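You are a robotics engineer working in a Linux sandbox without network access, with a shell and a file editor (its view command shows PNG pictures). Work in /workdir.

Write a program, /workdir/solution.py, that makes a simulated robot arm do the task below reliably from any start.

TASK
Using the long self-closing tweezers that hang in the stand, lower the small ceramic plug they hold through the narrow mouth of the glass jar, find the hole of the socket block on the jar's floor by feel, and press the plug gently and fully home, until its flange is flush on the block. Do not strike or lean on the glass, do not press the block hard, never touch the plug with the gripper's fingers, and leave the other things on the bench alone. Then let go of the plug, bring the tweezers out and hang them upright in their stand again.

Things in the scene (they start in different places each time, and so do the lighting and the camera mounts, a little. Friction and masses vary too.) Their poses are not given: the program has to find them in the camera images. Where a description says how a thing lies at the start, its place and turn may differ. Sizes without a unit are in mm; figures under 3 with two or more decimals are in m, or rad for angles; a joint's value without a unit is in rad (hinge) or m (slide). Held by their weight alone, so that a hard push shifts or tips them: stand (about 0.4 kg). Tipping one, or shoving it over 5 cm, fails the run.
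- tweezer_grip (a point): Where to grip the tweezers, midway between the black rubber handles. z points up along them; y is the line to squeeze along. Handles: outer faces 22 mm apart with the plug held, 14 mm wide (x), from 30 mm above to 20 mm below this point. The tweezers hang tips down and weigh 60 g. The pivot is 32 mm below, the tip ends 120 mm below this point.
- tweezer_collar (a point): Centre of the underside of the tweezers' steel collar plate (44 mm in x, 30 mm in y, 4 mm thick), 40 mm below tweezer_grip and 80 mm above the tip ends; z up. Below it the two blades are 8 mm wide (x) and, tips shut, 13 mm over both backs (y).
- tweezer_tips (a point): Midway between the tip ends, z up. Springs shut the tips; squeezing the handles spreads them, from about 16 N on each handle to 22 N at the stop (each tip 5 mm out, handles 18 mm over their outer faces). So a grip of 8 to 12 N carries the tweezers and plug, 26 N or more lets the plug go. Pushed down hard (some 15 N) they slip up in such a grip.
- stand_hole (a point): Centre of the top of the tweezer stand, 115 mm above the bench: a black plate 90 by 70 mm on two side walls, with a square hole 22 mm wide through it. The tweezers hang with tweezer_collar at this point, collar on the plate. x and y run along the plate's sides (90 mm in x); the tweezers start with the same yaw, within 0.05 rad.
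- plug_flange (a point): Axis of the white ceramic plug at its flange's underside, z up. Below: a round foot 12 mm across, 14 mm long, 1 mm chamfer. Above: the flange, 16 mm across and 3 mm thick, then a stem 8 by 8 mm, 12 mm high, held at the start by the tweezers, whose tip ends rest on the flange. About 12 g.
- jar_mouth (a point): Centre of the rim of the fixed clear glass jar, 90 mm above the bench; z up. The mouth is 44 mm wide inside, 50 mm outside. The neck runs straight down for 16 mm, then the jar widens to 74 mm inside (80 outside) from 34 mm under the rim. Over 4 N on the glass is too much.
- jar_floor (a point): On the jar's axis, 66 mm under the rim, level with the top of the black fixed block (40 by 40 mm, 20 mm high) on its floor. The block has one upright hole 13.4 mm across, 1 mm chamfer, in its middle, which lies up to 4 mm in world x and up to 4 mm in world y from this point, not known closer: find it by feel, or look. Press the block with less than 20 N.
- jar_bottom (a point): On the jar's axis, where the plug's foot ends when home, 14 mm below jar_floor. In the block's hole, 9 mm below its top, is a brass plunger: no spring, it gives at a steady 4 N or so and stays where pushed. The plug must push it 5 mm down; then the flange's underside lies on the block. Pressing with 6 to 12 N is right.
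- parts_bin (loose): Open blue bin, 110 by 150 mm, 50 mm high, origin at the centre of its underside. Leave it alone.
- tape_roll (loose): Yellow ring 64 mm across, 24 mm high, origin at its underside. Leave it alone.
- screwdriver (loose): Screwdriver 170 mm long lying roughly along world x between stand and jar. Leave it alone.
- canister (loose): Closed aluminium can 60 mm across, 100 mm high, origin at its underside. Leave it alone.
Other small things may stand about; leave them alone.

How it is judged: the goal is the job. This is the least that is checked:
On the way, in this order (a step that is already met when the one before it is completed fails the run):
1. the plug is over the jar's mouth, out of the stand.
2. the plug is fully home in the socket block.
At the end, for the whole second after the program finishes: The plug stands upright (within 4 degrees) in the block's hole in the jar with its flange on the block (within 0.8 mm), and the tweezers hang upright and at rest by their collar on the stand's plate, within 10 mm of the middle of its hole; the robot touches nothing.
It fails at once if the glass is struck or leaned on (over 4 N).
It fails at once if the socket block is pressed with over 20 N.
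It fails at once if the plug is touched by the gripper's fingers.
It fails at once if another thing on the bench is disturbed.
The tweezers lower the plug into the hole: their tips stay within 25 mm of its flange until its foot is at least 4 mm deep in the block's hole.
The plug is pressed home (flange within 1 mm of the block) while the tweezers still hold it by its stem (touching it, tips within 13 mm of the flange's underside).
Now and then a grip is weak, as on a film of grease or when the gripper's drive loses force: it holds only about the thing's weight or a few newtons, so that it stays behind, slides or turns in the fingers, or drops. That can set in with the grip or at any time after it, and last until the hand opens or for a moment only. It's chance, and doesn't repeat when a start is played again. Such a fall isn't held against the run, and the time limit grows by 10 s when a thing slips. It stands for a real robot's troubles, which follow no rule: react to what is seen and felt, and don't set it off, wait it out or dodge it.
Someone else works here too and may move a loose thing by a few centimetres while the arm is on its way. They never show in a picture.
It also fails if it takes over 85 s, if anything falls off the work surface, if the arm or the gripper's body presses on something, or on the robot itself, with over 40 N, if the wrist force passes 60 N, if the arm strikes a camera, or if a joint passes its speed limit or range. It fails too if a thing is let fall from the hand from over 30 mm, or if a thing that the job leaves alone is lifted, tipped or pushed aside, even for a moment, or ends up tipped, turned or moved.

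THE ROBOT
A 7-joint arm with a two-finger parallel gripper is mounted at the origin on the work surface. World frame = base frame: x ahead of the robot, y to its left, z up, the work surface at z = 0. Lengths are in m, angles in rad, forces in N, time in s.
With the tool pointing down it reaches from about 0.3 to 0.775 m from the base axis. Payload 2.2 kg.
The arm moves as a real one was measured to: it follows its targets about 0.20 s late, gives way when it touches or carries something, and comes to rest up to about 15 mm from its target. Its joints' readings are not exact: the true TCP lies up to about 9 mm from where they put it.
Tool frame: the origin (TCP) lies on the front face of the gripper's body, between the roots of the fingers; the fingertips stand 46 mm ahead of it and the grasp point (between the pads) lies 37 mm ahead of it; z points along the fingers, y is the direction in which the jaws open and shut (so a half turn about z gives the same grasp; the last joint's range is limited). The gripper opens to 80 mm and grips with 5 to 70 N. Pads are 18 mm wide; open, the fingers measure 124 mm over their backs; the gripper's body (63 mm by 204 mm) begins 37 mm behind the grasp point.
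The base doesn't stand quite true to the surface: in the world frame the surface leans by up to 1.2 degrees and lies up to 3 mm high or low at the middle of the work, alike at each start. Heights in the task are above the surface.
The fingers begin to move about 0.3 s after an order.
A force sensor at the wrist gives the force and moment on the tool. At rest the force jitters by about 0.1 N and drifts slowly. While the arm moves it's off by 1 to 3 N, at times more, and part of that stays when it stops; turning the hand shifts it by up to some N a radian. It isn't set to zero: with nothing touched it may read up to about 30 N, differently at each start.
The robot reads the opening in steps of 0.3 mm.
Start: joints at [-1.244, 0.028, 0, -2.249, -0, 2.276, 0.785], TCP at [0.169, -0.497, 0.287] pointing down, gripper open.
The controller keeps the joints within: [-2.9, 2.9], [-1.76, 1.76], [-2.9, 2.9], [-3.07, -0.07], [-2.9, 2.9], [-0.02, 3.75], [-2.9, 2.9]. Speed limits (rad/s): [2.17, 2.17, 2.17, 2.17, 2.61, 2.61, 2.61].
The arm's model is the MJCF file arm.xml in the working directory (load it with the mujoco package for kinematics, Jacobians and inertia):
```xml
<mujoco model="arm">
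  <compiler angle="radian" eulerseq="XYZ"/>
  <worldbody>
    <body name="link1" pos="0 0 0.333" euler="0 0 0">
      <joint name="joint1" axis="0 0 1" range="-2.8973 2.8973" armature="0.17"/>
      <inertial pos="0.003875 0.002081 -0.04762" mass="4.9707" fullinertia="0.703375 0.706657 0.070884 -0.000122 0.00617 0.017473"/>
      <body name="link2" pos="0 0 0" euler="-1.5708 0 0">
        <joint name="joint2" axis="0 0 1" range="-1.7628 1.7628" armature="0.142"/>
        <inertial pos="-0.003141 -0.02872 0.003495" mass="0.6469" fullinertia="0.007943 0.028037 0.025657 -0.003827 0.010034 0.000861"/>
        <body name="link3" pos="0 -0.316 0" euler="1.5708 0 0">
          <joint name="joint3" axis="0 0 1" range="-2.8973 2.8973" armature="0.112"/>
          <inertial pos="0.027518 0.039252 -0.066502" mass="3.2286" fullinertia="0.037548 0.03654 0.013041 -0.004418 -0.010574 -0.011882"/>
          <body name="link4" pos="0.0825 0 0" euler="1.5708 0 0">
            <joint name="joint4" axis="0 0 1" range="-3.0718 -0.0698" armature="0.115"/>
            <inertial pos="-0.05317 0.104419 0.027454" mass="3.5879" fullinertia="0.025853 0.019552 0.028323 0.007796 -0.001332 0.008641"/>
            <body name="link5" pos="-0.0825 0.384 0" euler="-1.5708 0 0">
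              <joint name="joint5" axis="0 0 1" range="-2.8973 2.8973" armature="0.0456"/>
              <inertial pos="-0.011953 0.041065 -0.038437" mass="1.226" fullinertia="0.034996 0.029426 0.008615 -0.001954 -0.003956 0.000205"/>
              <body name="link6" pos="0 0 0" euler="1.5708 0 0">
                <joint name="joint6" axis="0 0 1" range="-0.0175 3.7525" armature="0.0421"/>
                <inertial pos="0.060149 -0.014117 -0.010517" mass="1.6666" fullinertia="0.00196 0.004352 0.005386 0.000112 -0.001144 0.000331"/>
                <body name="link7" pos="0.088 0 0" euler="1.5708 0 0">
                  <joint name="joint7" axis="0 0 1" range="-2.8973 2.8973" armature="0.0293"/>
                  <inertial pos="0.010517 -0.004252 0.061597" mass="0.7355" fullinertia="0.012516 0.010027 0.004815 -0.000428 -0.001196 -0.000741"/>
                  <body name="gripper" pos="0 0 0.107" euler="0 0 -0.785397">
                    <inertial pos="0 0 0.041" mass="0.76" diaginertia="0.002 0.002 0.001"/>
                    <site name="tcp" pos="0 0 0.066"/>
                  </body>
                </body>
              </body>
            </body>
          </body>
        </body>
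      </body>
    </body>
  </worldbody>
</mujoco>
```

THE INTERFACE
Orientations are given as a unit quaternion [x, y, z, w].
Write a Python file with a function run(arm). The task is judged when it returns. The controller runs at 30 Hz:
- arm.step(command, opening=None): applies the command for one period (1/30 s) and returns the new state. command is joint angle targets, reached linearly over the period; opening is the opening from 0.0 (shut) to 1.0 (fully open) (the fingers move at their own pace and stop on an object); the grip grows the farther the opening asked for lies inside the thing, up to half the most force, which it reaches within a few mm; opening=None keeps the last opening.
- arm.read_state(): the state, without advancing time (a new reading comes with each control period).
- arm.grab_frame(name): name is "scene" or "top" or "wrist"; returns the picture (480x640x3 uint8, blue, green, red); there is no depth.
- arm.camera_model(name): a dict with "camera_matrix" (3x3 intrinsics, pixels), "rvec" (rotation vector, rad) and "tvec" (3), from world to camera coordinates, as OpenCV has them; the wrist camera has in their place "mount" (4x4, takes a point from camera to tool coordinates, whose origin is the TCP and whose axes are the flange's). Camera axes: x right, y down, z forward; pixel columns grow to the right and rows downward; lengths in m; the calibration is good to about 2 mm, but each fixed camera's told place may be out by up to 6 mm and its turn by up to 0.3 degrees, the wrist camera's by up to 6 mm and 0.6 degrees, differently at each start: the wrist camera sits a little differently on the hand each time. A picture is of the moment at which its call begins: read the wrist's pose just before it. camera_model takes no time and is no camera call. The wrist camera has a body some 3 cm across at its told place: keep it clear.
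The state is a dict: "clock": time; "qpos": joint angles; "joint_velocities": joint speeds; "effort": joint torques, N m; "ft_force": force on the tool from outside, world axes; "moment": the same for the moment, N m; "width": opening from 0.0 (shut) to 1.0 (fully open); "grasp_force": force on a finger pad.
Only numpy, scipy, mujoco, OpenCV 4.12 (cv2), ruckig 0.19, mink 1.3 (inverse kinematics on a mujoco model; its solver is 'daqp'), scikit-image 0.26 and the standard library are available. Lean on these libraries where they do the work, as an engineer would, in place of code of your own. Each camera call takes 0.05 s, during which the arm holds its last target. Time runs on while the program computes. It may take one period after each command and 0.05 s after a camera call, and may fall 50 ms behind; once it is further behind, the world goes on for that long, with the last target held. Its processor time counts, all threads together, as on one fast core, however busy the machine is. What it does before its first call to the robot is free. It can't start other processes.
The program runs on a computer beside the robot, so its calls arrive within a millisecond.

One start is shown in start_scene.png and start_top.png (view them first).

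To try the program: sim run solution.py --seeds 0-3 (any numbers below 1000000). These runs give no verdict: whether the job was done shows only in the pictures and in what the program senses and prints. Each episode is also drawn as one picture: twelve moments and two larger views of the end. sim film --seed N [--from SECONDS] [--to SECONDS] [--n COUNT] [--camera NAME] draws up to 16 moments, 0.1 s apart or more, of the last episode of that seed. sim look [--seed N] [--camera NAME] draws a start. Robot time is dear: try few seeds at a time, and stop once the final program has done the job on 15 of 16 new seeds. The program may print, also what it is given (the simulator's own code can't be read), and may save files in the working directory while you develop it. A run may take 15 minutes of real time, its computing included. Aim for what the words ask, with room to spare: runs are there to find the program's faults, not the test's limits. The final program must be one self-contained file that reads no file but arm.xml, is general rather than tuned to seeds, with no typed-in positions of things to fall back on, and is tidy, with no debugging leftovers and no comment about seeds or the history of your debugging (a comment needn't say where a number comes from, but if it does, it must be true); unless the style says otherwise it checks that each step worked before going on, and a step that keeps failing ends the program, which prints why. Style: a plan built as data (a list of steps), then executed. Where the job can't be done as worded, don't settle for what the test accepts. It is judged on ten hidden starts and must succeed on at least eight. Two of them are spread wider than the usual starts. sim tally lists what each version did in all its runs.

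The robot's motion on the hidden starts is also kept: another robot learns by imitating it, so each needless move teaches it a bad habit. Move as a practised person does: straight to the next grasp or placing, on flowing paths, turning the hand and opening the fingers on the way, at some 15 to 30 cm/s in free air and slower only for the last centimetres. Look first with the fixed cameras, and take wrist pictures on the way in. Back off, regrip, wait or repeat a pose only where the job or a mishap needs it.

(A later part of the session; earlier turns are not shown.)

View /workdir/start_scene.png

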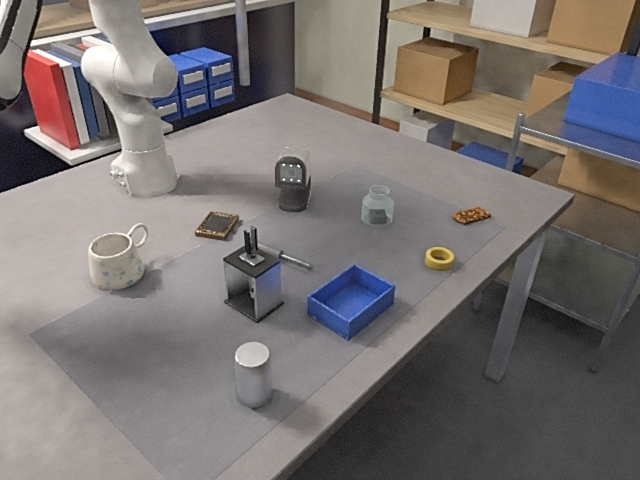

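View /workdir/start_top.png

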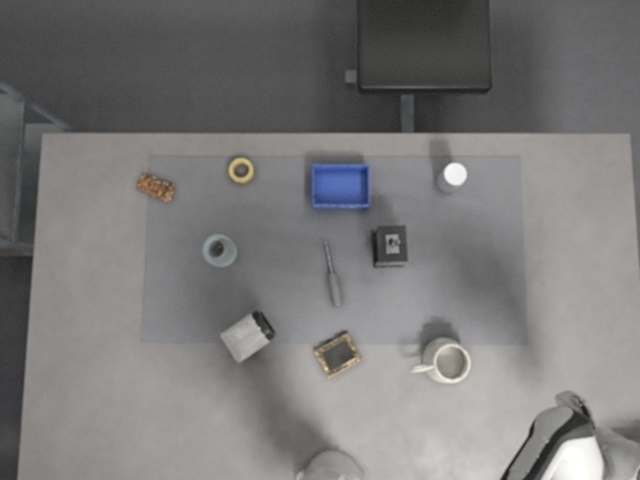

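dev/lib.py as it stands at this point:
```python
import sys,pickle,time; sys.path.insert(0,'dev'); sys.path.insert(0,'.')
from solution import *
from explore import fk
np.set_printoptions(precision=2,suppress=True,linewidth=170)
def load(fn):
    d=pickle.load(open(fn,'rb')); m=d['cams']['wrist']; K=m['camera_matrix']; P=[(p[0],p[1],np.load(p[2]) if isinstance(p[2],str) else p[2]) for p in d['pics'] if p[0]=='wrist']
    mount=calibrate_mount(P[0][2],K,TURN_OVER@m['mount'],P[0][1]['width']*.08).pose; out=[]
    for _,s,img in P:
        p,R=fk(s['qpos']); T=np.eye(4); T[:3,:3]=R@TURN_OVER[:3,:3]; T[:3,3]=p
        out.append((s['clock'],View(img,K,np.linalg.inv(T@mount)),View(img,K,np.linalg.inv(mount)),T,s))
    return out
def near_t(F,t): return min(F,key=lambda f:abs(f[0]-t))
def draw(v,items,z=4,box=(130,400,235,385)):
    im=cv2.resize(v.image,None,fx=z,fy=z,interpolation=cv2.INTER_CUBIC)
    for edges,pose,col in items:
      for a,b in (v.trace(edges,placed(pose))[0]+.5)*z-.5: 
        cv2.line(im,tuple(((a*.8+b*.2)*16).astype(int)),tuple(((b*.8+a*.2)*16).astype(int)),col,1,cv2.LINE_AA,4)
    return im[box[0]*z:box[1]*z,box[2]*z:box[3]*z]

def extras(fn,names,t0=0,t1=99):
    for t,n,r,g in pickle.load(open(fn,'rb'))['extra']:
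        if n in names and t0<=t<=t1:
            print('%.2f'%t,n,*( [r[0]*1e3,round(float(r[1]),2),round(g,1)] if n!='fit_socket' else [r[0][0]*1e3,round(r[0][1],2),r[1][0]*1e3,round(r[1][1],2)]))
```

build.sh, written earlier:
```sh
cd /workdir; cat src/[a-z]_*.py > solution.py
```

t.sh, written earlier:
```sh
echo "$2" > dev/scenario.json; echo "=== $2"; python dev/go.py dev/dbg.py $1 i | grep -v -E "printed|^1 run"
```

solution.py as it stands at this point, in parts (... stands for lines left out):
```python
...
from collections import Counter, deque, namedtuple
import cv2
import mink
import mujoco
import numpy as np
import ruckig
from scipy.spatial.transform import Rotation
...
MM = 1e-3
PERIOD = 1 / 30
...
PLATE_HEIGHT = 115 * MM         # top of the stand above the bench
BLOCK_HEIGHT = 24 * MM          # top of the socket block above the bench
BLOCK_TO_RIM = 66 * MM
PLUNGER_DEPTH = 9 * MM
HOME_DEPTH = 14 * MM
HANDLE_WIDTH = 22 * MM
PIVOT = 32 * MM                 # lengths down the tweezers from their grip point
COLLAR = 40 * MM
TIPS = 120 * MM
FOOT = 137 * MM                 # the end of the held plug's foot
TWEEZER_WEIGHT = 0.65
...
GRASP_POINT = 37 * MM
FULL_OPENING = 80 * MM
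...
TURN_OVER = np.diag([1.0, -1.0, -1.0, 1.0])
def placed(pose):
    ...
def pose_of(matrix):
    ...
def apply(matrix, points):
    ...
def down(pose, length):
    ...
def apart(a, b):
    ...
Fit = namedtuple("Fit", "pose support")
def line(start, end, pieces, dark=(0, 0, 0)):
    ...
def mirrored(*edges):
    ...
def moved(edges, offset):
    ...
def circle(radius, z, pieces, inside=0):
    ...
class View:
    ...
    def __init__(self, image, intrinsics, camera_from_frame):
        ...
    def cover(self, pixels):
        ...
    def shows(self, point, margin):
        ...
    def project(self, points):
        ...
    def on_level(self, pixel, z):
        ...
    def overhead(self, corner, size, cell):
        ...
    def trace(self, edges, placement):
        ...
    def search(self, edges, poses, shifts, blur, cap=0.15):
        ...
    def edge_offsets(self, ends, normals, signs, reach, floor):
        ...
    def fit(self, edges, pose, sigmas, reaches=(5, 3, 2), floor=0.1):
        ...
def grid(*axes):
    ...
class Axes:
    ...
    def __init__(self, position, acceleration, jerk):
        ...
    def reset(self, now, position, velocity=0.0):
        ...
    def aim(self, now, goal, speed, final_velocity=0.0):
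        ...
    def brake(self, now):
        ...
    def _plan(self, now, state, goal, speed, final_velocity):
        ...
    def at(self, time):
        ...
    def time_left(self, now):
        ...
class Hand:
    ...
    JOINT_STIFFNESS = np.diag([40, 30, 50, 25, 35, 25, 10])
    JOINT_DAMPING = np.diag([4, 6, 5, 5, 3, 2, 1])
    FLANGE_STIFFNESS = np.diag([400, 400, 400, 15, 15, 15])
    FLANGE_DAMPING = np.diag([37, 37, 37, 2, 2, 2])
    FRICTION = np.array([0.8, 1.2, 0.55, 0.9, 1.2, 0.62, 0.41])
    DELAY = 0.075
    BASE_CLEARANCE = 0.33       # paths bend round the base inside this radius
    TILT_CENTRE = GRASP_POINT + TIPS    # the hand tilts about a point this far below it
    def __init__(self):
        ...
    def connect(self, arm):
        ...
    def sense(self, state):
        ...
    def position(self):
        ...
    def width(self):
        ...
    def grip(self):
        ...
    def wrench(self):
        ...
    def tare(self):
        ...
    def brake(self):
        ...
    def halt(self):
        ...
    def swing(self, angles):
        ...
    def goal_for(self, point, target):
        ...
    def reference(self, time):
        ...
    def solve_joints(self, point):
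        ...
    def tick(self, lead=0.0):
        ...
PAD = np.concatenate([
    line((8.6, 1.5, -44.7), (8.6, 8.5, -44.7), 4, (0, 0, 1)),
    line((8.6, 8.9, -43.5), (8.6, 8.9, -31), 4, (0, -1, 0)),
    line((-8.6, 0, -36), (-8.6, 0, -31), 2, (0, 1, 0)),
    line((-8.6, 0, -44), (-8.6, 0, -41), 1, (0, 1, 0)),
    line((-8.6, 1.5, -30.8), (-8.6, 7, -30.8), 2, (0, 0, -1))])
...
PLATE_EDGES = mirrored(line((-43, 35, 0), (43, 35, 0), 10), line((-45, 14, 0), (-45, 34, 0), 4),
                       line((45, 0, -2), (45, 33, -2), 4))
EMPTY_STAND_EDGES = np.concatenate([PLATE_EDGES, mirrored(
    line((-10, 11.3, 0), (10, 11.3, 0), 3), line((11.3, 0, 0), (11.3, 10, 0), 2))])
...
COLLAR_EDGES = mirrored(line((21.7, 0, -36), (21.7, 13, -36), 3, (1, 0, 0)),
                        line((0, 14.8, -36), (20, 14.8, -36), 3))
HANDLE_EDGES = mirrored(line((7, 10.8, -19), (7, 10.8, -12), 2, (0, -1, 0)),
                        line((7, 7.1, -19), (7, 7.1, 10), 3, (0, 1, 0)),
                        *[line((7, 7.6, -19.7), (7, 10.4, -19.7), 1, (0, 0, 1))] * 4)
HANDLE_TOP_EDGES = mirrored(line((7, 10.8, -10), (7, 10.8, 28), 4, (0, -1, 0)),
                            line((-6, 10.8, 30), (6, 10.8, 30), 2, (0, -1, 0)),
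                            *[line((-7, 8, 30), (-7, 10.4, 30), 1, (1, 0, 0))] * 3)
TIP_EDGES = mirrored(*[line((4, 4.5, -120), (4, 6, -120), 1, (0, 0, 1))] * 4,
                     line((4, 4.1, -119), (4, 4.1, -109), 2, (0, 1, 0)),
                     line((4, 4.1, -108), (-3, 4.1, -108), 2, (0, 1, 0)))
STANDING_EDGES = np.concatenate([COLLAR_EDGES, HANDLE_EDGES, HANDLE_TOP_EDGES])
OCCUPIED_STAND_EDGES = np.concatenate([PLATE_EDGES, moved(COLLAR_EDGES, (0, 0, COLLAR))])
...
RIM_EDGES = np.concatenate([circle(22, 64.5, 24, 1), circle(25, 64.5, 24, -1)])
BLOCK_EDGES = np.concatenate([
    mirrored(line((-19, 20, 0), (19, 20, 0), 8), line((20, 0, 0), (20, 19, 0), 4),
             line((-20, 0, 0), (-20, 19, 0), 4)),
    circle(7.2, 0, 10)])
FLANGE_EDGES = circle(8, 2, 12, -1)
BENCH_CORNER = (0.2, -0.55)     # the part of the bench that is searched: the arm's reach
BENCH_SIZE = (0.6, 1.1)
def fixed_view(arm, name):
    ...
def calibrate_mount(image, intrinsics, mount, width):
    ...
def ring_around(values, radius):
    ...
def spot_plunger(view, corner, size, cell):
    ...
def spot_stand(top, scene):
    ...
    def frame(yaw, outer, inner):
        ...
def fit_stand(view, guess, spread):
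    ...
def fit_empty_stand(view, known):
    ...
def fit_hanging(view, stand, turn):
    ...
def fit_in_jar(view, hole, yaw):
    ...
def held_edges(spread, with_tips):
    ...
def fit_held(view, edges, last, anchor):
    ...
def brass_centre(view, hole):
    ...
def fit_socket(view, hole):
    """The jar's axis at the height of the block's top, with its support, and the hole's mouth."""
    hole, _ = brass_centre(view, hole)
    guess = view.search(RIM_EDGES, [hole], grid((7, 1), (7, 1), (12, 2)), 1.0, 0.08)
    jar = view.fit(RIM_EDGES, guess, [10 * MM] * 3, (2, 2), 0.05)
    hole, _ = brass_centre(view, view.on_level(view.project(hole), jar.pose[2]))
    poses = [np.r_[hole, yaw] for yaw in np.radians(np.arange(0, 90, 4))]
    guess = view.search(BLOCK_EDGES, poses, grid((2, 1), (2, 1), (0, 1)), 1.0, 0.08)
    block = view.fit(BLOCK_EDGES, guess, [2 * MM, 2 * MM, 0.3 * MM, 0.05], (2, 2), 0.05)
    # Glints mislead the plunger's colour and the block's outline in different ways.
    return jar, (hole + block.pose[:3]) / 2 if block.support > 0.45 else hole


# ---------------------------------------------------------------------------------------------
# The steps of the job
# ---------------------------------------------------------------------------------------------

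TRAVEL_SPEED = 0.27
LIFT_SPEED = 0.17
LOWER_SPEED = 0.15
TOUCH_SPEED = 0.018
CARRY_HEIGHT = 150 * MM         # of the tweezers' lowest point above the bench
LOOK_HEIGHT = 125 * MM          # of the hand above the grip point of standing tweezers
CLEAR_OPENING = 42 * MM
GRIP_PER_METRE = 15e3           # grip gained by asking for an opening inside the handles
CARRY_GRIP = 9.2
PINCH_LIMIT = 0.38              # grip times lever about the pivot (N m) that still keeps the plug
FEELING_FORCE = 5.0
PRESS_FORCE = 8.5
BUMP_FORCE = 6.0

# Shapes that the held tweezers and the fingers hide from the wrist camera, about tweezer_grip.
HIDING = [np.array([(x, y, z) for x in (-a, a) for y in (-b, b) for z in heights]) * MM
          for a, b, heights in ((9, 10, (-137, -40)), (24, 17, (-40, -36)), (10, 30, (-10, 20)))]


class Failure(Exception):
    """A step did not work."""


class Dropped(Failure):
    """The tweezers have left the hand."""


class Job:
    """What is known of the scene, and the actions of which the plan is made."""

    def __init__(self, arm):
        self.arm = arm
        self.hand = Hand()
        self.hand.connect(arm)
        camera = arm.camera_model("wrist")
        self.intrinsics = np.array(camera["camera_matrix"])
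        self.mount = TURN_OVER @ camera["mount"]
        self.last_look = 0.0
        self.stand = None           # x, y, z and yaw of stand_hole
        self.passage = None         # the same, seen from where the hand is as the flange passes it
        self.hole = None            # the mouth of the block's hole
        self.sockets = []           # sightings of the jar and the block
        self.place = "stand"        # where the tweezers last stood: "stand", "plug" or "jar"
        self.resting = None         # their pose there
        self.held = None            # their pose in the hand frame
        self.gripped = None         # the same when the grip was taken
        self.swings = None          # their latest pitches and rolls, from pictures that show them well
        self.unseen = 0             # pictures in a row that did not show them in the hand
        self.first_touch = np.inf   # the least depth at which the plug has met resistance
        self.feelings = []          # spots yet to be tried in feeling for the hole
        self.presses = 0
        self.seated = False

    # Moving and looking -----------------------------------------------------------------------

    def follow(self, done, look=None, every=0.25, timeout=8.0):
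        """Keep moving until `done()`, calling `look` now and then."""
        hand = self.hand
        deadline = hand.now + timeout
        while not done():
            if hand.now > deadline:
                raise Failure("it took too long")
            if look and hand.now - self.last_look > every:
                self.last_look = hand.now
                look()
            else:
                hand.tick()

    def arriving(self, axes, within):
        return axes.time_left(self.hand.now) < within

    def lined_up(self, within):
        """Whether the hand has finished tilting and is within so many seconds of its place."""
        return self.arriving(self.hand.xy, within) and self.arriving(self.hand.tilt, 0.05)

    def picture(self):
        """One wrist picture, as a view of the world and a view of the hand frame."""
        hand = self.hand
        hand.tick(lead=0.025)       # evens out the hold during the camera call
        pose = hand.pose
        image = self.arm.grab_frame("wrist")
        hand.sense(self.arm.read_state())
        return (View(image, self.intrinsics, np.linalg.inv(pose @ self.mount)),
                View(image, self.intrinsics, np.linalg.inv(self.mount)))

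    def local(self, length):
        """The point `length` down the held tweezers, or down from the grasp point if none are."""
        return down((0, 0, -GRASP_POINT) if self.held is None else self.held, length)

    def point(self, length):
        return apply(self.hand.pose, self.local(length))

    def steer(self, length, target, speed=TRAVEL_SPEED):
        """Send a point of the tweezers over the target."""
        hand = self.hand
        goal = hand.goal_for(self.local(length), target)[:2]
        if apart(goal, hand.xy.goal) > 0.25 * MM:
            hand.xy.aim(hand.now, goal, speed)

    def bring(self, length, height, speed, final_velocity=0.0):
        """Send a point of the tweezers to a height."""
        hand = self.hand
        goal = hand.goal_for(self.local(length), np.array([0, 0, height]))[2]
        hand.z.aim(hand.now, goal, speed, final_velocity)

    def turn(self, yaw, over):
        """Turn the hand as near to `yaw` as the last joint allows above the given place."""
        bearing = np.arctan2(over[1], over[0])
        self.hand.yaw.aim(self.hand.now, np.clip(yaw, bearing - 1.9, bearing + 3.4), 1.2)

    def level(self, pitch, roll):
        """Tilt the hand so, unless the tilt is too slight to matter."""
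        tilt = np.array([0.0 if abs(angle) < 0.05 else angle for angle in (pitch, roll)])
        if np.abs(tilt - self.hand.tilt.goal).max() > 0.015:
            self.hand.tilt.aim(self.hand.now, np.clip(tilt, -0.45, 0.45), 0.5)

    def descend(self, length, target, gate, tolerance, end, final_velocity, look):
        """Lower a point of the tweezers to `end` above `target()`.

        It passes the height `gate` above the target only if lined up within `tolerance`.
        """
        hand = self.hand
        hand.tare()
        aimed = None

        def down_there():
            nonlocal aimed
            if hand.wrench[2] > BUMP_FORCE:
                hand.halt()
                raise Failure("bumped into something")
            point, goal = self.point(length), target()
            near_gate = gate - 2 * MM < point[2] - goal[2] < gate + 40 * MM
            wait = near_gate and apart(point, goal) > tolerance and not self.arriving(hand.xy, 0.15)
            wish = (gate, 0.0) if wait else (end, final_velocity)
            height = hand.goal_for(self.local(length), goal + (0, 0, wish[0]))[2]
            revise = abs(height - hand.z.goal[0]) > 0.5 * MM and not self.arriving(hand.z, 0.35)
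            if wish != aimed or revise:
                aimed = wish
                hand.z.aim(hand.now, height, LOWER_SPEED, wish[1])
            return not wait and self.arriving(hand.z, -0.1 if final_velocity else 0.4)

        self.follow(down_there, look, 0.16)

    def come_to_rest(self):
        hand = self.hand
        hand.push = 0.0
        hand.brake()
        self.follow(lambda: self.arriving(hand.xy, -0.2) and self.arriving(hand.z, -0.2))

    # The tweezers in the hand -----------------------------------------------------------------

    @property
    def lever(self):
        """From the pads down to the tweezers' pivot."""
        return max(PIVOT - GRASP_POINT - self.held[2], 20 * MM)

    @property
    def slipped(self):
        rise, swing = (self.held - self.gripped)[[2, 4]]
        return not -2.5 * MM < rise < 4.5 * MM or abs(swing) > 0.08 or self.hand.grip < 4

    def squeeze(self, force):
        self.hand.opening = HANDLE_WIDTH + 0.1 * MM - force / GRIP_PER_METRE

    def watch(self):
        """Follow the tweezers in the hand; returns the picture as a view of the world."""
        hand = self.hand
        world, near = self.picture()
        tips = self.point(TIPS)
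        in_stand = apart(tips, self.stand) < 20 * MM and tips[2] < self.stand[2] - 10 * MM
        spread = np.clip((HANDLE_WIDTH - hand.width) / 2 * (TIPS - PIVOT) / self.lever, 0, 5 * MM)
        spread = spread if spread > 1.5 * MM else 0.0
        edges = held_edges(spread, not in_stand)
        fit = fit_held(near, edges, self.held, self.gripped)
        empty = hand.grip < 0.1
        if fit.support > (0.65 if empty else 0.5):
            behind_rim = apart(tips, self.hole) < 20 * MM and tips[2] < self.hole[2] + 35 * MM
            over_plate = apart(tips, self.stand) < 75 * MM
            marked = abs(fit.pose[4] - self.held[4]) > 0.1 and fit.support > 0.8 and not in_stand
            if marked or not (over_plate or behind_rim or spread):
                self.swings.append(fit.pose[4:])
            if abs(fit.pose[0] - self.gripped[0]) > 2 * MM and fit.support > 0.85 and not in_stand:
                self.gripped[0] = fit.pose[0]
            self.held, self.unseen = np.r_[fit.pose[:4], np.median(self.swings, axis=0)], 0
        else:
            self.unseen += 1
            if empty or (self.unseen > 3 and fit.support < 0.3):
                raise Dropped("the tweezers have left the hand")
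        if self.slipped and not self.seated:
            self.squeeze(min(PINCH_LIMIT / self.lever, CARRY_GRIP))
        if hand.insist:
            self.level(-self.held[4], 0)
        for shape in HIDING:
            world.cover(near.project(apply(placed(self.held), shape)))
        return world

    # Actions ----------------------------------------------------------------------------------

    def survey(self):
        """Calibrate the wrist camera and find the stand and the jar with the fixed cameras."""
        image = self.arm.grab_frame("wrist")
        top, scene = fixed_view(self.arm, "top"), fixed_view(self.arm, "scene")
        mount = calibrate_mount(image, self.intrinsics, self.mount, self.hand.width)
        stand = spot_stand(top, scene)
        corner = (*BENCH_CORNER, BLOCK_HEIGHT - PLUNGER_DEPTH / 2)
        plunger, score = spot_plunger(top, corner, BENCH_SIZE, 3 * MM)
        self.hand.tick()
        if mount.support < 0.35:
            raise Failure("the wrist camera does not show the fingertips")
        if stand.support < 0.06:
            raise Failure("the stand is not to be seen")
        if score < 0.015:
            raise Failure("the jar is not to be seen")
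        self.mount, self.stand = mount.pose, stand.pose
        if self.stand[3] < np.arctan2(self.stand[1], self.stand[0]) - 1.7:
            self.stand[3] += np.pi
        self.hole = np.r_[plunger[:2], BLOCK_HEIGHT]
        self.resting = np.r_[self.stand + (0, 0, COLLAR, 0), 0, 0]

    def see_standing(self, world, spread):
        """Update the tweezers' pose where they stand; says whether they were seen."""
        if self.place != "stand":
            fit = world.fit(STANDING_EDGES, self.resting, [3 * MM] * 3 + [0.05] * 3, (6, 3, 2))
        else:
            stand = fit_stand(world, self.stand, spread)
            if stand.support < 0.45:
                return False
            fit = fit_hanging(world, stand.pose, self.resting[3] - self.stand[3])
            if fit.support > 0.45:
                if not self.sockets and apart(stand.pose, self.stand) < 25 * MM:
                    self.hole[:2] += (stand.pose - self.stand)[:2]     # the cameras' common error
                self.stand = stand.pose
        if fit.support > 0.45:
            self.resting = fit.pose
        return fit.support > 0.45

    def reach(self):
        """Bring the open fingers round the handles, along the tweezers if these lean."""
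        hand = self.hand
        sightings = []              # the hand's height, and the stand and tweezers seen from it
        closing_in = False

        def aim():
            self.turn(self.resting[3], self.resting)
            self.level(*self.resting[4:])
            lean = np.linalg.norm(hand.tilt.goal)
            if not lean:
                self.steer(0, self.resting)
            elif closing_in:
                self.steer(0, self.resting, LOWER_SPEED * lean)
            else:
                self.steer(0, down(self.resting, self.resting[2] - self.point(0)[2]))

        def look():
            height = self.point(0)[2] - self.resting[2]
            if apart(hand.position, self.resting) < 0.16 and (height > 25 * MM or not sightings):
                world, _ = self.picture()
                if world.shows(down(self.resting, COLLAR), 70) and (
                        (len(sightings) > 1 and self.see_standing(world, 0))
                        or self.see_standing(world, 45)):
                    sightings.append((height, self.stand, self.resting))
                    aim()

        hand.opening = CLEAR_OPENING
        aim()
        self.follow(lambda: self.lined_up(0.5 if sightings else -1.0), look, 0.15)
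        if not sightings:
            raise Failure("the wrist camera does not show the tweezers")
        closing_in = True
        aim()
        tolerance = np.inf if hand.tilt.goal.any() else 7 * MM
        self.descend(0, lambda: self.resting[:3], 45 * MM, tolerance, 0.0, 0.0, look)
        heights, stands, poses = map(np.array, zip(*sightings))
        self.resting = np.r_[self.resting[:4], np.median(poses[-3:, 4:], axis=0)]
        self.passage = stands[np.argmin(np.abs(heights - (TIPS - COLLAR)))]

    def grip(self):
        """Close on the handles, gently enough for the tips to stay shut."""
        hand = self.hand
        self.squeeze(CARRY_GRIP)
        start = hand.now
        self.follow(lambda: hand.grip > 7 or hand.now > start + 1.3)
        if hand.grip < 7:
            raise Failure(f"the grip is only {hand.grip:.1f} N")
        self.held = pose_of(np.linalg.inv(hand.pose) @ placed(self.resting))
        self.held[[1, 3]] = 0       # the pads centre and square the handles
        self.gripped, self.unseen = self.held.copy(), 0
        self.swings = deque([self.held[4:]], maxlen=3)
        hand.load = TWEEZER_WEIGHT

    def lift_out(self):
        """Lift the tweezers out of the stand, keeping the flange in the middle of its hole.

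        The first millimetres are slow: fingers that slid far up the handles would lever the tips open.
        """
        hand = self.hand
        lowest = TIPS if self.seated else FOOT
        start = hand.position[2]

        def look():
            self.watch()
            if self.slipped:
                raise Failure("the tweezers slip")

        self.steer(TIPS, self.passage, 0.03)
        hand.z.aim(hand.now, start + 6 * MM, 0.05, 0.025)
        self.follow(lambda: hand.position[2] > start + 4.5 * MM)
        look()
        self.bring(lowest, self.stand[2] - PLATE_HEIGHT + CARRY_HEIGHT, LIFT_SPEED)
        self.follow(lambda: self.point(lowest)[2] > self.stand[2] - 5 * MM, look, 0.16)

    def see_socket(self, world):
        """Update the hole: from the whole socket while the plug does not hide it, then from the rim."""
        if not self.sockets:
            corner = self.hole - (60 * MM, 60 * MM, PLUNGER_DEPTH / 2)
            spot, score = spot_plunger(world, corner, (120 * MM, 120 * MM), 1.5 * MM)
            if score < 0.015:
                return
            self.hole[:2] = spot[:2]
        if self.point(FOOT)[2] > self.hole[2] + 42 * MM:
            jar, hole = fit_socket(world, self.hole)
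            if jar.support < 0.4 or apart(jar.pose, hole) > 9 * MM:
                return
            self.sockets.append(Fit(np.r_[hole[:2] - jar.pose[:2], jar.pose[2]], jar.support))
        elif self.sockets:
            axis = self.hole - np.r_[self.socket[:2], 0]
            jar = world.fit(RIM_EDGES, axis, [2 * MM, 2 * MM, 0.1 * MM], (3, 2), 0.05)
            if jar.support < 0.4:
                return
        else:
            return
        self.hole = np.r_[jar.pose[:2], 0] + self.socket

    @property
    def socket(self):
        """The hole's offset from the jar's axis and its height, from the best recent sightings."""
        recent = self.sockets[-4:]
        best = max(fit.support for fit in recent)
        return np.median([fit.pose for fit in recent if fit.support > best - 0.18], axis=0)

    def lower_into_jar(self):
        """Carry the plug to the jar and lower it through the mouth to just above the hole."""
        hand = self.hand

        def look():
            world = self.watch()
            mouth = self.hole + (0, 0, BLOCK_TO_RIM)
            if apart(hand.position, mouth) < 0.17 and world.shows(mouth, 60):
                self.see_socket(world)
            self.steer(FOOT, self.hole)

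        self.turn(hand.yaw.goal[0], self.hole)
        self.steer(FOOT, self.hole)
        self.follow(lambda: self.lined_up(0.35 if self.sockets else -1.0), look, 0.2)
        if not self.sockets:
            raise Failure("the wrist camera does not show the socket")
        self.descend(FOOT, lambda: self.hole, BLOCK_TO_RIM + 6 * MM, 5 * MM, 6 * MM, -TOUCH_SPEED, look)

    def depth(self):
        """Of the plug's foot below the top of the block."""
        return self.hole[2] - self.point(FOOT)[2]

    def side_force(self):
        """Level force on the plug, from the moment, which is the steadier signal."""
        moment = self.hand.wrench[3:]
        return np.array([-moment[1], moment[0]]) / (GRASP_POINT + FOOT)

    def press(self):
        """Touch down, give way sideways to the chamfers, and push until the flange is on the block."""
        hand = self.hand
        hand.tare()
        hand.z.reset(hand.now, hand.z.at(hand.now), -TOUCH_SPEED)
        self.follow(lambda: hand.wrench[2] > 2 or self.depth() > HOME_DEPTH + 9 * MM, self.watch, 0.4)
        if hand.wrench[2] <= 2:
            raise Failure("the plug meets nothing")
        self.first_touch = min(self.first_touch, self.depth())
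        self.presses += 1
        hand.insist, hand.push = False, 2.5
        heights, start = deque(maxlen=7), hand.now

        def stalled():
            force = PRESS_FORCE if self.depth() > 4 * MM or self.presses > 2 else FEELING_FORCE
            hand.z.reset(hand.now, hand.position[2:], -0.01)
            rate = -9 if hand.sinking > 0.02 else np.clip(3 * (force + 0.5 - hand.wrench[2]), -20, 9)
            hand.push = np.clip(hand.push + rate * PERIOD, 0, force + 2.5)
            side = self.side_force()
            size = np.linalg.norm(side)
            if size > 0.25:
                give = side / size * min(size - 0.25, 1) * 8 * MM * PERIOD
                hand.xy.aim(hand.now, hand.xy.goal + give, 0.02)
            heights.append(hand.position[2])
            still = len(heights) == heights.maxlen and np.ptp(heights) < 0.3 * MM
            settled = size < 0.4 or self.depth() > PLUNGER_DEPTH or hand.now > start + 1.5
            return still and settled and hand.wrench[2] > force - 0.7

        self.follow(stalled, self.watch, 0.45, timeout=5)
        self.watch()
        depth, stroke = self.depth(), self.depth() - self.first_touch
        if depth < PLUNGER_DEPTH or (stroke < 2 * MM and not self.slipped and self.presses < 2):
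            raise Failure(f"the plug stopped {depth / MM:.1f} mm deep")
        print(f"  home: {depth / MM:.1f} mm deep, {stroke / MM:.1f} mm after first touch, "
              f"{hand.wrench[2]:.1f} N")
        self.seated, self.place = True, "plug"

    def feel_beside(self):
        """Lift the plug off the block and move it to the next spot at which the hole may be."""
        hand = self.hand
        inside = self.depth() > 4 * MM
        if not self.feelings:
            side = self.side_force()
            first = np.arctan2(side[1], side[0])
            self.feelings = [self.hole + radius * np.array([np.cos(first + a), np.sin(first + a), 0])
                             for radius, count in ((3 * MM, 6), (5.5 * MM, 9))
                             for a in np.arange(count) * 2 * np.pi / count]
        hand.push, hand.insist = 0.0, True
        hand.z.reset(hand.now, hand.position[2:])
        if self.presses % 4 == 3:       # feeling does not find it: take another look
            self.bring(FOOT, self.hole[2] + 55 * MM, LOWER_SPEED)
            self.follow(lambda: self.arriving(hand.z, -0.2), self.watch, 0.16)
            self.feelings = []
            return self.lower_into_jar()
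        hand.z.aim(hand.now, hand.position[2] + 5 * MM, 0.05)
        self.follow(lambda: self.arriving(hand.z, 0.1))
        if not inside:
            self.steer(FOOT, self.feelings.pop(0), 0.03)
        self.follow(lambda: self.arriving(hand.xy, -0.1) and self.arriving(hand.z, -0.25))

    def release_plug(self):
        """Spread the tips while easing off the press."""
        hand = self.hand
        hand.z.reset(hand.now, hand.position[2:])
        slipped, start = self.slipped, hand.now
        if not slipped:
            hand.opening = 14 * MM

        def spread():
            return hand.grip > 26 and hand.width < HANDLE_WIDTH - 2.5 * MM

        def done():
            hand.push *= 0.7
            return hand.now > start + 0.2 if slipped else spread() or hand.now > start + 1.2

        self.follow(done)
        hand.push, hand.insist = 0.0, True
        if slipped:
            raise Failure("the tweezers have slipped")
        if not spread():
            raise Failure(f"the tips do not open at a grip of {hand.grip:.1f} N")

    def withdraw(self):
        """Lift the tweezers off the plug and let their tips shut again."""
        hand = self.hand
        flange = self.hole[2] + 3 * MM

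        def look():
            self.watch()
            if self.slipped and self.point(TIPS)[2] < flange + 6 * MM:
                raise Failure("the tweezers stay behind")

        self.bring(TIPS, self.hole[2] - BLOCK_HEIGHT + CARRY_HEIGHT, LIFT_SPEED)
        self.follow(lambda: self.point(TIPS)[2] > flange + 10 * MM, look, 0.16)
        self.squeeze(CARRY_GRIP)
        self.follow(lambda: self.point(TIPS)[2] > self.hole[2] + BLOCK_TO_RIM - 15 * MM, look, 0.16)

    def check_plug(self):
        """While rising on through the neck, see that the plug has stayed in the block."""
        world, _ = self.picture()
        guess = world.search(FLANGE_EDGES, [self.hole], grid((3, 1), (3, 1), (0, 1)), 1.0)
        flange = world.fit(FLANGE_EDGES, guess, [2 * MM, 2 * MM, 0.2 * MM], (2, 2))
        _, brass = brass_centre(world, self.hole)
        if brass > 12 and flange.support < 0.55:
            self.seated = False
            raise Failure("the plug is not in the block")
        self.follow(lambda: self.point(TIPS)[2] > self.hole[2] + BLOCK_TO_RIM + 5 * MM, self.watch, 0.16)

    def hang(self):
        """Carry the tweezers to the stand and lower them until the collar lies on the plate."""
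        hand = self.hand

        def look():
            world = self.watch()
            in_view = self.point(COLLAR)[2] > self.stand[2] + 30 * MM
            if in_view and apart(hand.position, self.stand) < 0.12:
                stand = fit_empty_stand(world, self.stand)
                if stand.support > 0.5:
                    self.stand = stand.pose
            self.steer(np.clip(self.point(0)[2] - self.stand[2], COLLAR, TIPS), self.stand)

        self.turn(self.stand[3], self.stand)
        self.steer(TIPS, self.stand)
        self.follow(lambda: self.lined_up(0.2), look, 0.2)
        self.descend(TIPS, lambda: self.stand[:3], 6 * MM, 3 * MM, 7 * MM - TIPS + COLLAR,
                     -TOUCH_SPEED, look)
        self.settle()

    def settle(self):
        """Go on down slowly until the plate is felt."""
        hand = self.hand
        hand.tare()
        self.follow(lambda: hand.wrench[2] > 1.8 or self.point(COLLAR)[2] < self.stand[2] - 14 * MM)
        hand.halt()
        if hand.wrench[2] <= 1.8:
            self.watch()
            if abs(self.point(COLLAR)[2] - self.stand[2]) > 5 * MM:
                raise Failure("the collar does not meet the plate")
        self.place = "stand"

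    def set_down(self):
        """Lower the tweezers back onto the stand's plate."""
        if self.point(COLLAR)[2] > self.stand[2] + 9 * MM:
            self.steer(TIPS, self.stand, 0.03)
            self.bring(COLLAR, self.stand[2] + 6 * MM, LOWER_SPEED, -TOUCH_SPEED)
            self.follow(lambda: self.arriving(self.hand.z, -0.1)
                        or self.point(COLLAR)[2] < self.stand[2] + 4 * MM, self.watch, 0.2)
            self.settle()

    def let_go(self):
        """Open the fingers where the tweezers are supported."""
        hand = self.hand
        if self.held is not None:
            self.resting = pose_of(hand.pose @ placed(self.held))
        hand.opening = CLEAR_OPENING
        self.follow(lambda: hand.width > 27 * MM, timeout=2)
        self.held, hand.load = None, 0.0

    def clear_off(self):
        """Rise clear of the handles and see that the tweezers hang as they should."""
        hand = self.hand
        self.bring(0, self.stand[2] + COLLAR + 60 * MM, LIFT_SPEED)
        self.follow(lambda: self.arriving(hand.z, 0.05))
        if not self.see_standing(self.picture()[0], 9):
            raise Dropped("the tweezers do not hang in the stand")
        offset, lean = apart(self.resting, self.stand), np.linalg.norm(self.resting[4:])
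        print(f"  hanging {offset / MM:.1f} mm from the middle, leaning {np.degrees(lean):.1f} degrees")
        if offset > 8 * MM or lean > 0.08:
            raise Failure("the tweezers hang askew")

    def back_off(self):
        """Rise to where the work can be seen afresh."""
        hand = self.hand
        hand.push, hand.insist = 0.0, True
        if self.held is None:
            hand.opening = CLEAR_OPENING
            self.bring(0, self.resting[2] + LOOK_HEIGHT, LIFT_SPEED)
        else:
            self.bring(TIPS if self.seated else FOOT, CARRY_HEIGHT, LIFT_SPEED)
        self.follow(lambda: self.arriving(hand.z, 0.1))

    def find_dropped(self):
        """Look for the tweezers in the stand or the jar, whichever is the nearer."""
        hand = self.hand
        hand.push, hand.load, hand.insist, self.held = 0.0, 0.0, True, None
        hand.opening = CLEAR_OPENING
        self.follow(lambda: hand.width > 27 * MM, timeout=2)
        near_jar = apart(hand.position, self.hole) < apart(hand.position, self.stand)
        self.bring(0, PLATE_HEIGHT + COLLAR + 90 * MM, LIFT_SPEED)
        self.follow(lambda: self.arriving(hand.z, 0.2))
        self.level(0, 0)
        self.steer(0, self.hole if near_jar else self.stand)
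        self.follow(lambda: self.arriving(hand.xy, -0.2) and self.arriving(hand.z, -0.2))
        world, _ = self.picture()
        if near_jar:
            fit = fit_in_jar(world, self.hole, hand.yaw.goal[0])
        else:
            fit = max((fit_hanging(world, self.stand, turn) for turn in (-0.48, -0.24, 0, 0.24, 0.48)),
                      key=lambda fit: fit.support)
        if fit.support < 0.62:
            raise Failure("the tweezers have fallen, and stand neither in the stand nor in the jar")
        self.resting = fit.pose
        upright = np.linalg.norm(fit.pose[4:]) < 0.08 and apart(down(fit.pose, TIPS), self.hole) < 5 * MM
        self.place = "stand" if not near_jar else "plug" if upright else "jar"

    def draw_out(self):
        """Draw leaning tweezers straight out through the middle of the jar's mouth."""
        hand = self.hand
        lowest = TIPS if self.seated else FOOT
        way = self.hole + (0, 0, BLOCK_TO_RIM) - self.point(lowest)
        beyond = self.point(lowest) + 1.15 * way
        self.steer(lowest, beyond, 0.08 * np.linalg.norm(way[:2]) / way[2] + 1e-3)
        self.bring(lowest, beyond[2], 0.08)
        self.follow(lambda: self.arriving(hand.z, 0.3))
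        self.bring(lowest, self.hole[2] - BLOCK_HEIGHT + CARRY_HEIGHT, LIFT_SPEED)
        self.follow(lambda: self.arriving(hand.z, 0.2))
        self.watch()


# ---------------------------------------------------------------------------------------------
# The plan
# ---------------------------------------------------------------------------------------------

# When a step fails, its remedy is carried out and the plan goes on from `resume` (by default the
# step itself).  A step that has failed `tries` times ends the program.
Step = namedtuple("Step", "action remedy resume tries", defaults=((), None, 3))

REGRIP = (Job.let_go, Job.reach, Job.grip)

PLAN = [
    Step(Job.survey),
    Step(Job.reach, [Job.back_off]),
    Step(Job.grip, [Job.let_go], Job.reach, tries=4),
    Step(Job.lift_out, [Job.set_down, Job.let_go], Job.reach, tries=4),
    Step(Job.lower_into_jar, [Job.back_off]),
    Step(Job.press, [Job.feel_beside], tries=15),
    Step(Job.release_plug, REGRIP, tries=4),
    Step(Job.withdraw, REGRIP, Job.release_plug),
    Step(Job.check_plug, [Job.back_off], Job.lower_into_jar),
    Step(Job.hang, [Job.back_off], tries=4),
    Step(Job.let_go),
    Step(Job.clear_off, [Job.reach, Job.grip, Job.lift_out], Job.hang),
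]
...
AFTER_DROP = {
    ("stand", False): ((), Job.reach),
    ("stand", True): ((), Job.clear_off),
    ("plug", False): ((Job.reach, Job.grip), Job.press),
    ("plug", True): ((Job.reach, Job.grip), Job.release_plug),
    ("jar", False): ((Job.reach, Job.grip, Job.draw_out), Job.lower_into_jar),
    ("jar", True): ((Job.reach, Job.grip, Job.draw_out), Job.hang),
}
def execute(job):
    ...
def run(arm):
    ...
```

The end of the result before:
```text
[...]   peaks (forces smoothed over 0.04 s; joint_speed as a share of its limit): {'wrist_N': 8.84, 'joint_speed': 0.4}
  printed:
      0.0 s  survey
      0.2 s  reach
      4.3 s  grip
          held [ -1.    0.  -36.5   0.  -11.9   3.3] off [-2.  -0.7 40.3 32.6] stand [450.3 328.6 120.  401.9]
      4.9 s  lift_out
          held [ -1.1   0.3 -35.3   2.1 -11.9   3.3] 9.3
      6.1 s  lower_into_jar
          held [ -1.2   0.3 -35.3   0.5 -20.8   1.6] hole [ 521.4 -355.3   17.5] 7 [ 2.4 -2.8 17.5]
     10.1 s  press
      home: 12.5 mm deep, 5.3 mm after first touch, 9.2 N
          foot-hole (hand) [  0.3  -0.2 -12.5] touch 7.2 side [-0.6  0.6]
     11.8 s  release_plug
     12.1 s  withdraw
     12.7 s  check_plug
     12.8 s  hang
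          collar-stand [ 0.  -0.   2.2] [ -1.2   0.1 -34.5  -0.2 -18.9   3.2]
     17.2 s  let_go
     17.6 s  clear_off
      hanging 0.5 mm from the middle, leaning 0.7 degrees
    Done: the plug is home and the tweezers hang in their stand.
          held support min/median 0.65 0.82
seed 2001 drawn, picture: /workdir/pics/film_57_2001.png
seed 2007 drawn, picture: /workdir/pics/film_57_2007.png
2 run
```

```bash
cd /workdir && cat > dev/h2.py <<'E'
from lib import *
ims=[]
for fn,t in [('data/q_2001.pkl',7.0),('data/q_2007.pkl',8.0),('data/r_8.pkl',6.5)]:
    F=load(fn); f=near_t(F,t); ex=[e for e in pickle.load(open(fn,'rb'))['extra'] if e[1]=='fit_held']
    e=min(ex,key=lambda e:abs(e[0]-f[0])); print(fn,e[2][0]*1e3,e[2][1],'eye',f[2].eye*1e3)
    pad=PAD.copy(); pad[:,:2,1]+=f[4]['width']*.04
    ims.append(draw(f[2],[(held_edges(0,True),e[2][0],(0,255,0)),(mirrored(pad),np.zeros(4),(0,0,255))],z=3,box=(130,480,220,420)))
cv2.imwrite('m.png',np.hstack(ims))
extras('data/q_2001.pkl',['fit_held','fit_hanging','calibrate_mount'][:2],0,11)
E
python dev/h2.py
```

View /workdir/m.png

```text
data/q_2001.pkl [ -0.59   0.11 -34.65   3.47 -13.9    3.93] 0.7982826034621099 eye [78.98 -9.66 42.17]
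data/q_2007.pkl [ -1.09   0.29 -35.29   3.46 -19.14   0.3 ] 0.8667965638793658 eye [77.51 -2.35 44.42]
data/r_8.pkl [ -0.43   0.27 -36.97   0.91  -0.86  -7.42] 0.9514603953721794 eye [76.44 -7.1  41.81]
3.10 fit_hanging [530.73 194.35 161.39 390.92  -2.78   1.21] 0.6 0.0
3.28 fit_hanging [529.81 193.65 160.16 479.05  -6.26   6.77] 0.68 0.0
3.47 fit_hanging [528.92 193.56 157.94 462.88   4.79   2.74] 0.84 0.0
3.65 fit_hanging [528.74 192.89 157.26 458.22   3.31   2.97] 0.85 0.0
3.83 fit_hanging [528.14 192.93 156.43 462.78  12.59   3.56] 0.82 0.0
4.98 fit_held [ -0.67   0.19 -33.79  -1.01 -65.61   7.23] 0.83 9.2
5.07 fit_held [ -0.65   0.2  -33.87  -0.65 -61.26   7.27] 0.8 9.2
5.25 fit_held [ -0.65   0.2  -33.86  -1.19 -60.89   6.93] 0.8 9.2
5.43 fit_held [ -0.7    0.18 -33.89  -0.39 -62.32   5.54] 0.72 9.2
5.62 fit_held [ -0.68   0.15 -34.61   2.32 -19.78   3.97] 0.7 9.5
5.83 fit_held [ -0.72   0.18 -34.78   2.6  -14.62   3.41] 0.74 9.4
6.05 fit_held [ -0.7    0.15 -34.79   3.49 -13.45   3.72] 0.74 9.4
6.27 fit_held [ -0.63   0.12 -34.66   2.8  -14.21   3.56] 0.8 9.4
6.48 fit_held [ -0.67   0.12 -34.74   2.62 -14.23   3.8 ] 0.75 9.4
6.70 fit_held [ -0.63   0.12 -34.68   2.4  -13.99   3.69] 0.8 9.4
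6.92 fit_held [ -0.59   0.11 -34.65   3.47 -13.9    3.93] 0.8 9.4
7.13 fit_held [ -0.6    0.11 -34.63   1.75 -14.02   3.87] 0.8 9.4
7.35 fit_held [ -0.6    0.12 -34.66   2.83 -14.01   3.76] 0.8 9.4
7.53 fit_held [ -0.59   0.12 -34.69   3.37 -13.9    3.96] 0.8 9.4
7.72 fit_held [ -0.59   0.12 -34.72   3.53 -13.68   3.94] 0.8 9.4
7.90 fit_held [ -0.59   0.13 -34.69   3.03 -13.78   3.92] 0.8 9.4
8.08 fit_held [ -0.59   0.14 -34.67   2.9  -13.85   3.83] 0.8 9.4
8.27 fit_held [ -0.59   0.13 -34.63   2.65 -14.22   3.99] 0.8 9.4
8.45 fit_held [ -0.59   0.12 -34.66   1.96 -13.78   4.05] 0.8 9.4
8.63 fit_held [ -0.58   0.14 -34.66   2.8  -14.27   3.93] 0.8 9.4
9.12 fit_held [ -0.57   0.16 -34.6   -0.3  -19.64   4.33] 0.75 9.4
9.60 fit_held [ -0.63   0.13 -34.65   1.44 -16.18   4.85] 0.77 9.5
10.08 fit_held [ -0.56   0.13 -34.59   1.19 -24.32   3.31] 0.86 9.4
10.57 fit_held [ -0.61   0.14 -34.65   1.24 -17.18   5.03] 0.8 9.4
```

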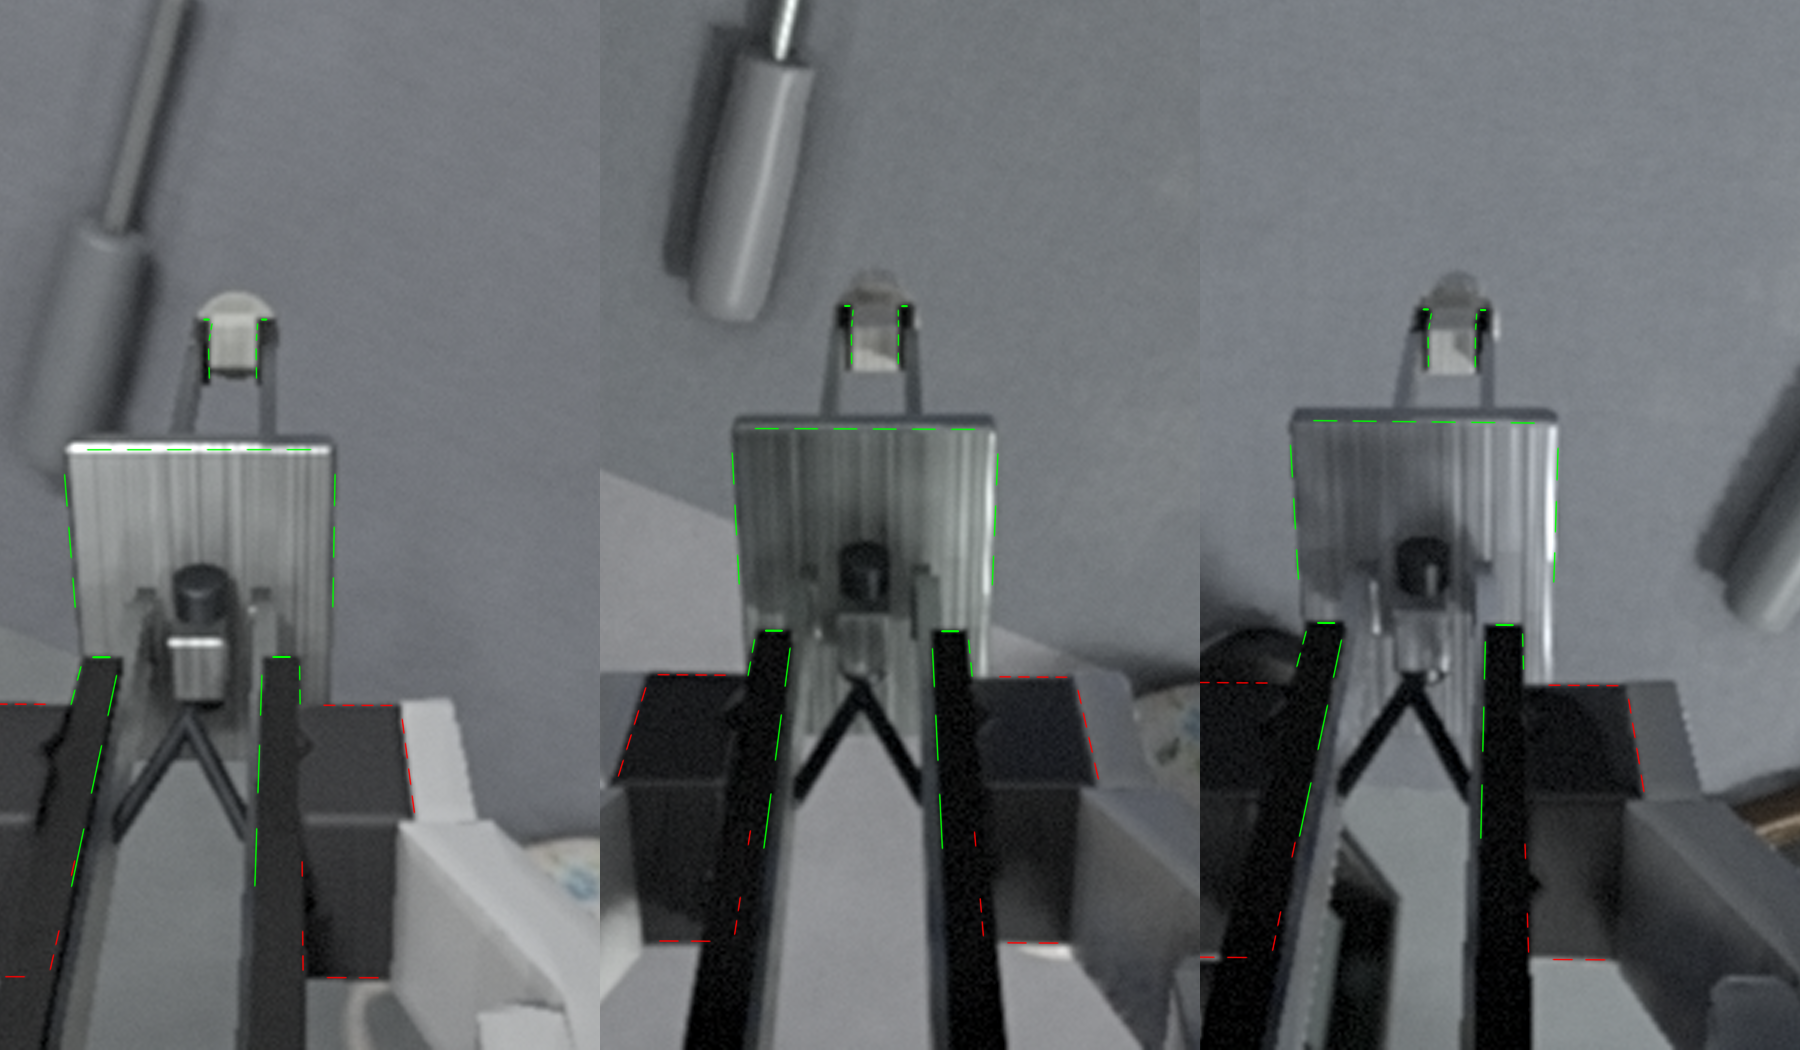

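```bash
cd /workdir && python - <<'E'
p='src/e_job.py'; s=open(p).read()
old=s[s.index("        inside = self.depth() > 4 * MM\n"):s.index("    def release_plug")]
new='''        spot = FEELING_SPOTS[(self.presses - 1) % len(FEELING_SPOTS)]
        inside = self.depth() > 4 * MM
        hand.push, hand.insist = 0.0, True
        hand.z.reset(hand.now, hand.position[2:])
        if spot is None:
            self.bring(FOOT, self.hole[2] + 55 * MM, LOWER_SPEED)
            self.follow(lambda: self.arriving(hand.z, -0.2), self.watch, 0.16)
            return self.lower_into_jar()
        hand.z.aim(hand.now, hand.position[2] + 5 * MM, 0.05)
        self.follow(lambda: self.arriving(hand.z, 0.1))
        if not inside:
            self.steer(FOOT, self.hole + hand.pose[:3, :2] @ spot * MM, 0.03)
        self.follow(lambda: self.arriving(hand.xy, -0.1) and self.arriving(hand.z, -0.25))

'''
s=s.replace(old,new)
s=s.replace("        self.feelings = []          # spots yet to be tried in feeling for the hole\n","")
s=s.replace("        self.presses += 1\n","")
s=s.replace("""        hand.tare()
        hand.z.reset(hand.now, hand.z.at(hand.now), -TOUCH_SPEED)
""","""        self.presses += 1
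        hand.tare()
        hand.z.reset(hand.now, hand.z.at(hand.now), -TOUCH_SPEED)
""")
s=s.replace("""BUMP_FORCE = 6.0
""","""BUMP_FORCE = 6.0

# Where to feel for the hole after each miss, in mm in the hand frame; None stands for another look.
# The wrist camera judges least well along x, so that direction comes first.
FEELING_SPOTS = [(3.5, 0), (-3.5, 0), None, (2, 3), (-2, -3), (-2, 3), (2, -3), None,
                 (7, 0), (-7, 0), (5.5, 3.5), (-5.5, -3.5), (-5.5, 3.5), (5.5, -3.5)]
""")
s=s.replace("Step(Job.press, [Job.feel_beside], tries=15)","Step(Job.press, [Job.feel_beside], tries=len(FEELING_SPOTS) + 1)")
open(p,'w').write(s)
E
sh dev/build.sh; grep -n feelings solution.py; cat dev/t.sh dev/inject_off.py
```

```text
echo "$2" > dev/scenario.json; echo "=== $2"; python dev/go.py dev/dbg.py $1 i | grep -v -E "printed|^1 run"
# development only: loosen the fingers to imitate a weak grip; the scenario is read from dev/scenario.json
import json
sc=json.load(open('dev/scenario.json')); st=dict(on=None,over=False); step=arm.step; rs=arm.read_state
def fake(s):
    if st['on'] is not None and not st['over'] and sc.get('fake') and s['grasp_force']>.05: s=dict(s); s['grasp_force']=9.5
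    return s
def step2(c,o):
    j=arm.job; h=j.hand
    if st['on'] is None and eval(sc['when'],dict(j=j,h=h,S=S,o=o*80,np=np)): st['on']=h.now; print('      >>> weak at %.2f'%h.now)
    if st['on'] is not None and not st['over']:
        if o*80>26 or h.now>st['on']+sc.get('for',99): st['over']=True
        else: o=max(o,sc['mm']/80)
    return fake(step(c,o))
arm.step=step2; arm.read_state=lambda:fake(rs())
if 'bias' in sc:
    f=S.Job.see_socket
    def g(j,w):
        if j.sockets and getattr(j,'b',0): j.hole=j.hole-np.array(sc['bias'])/1e3
        f(j,w); j.b=bool(j.sockets); j.hole=j.hole+np.array(sc['bias'])/1e3*j.b
    S.Job.see_socket=g
```

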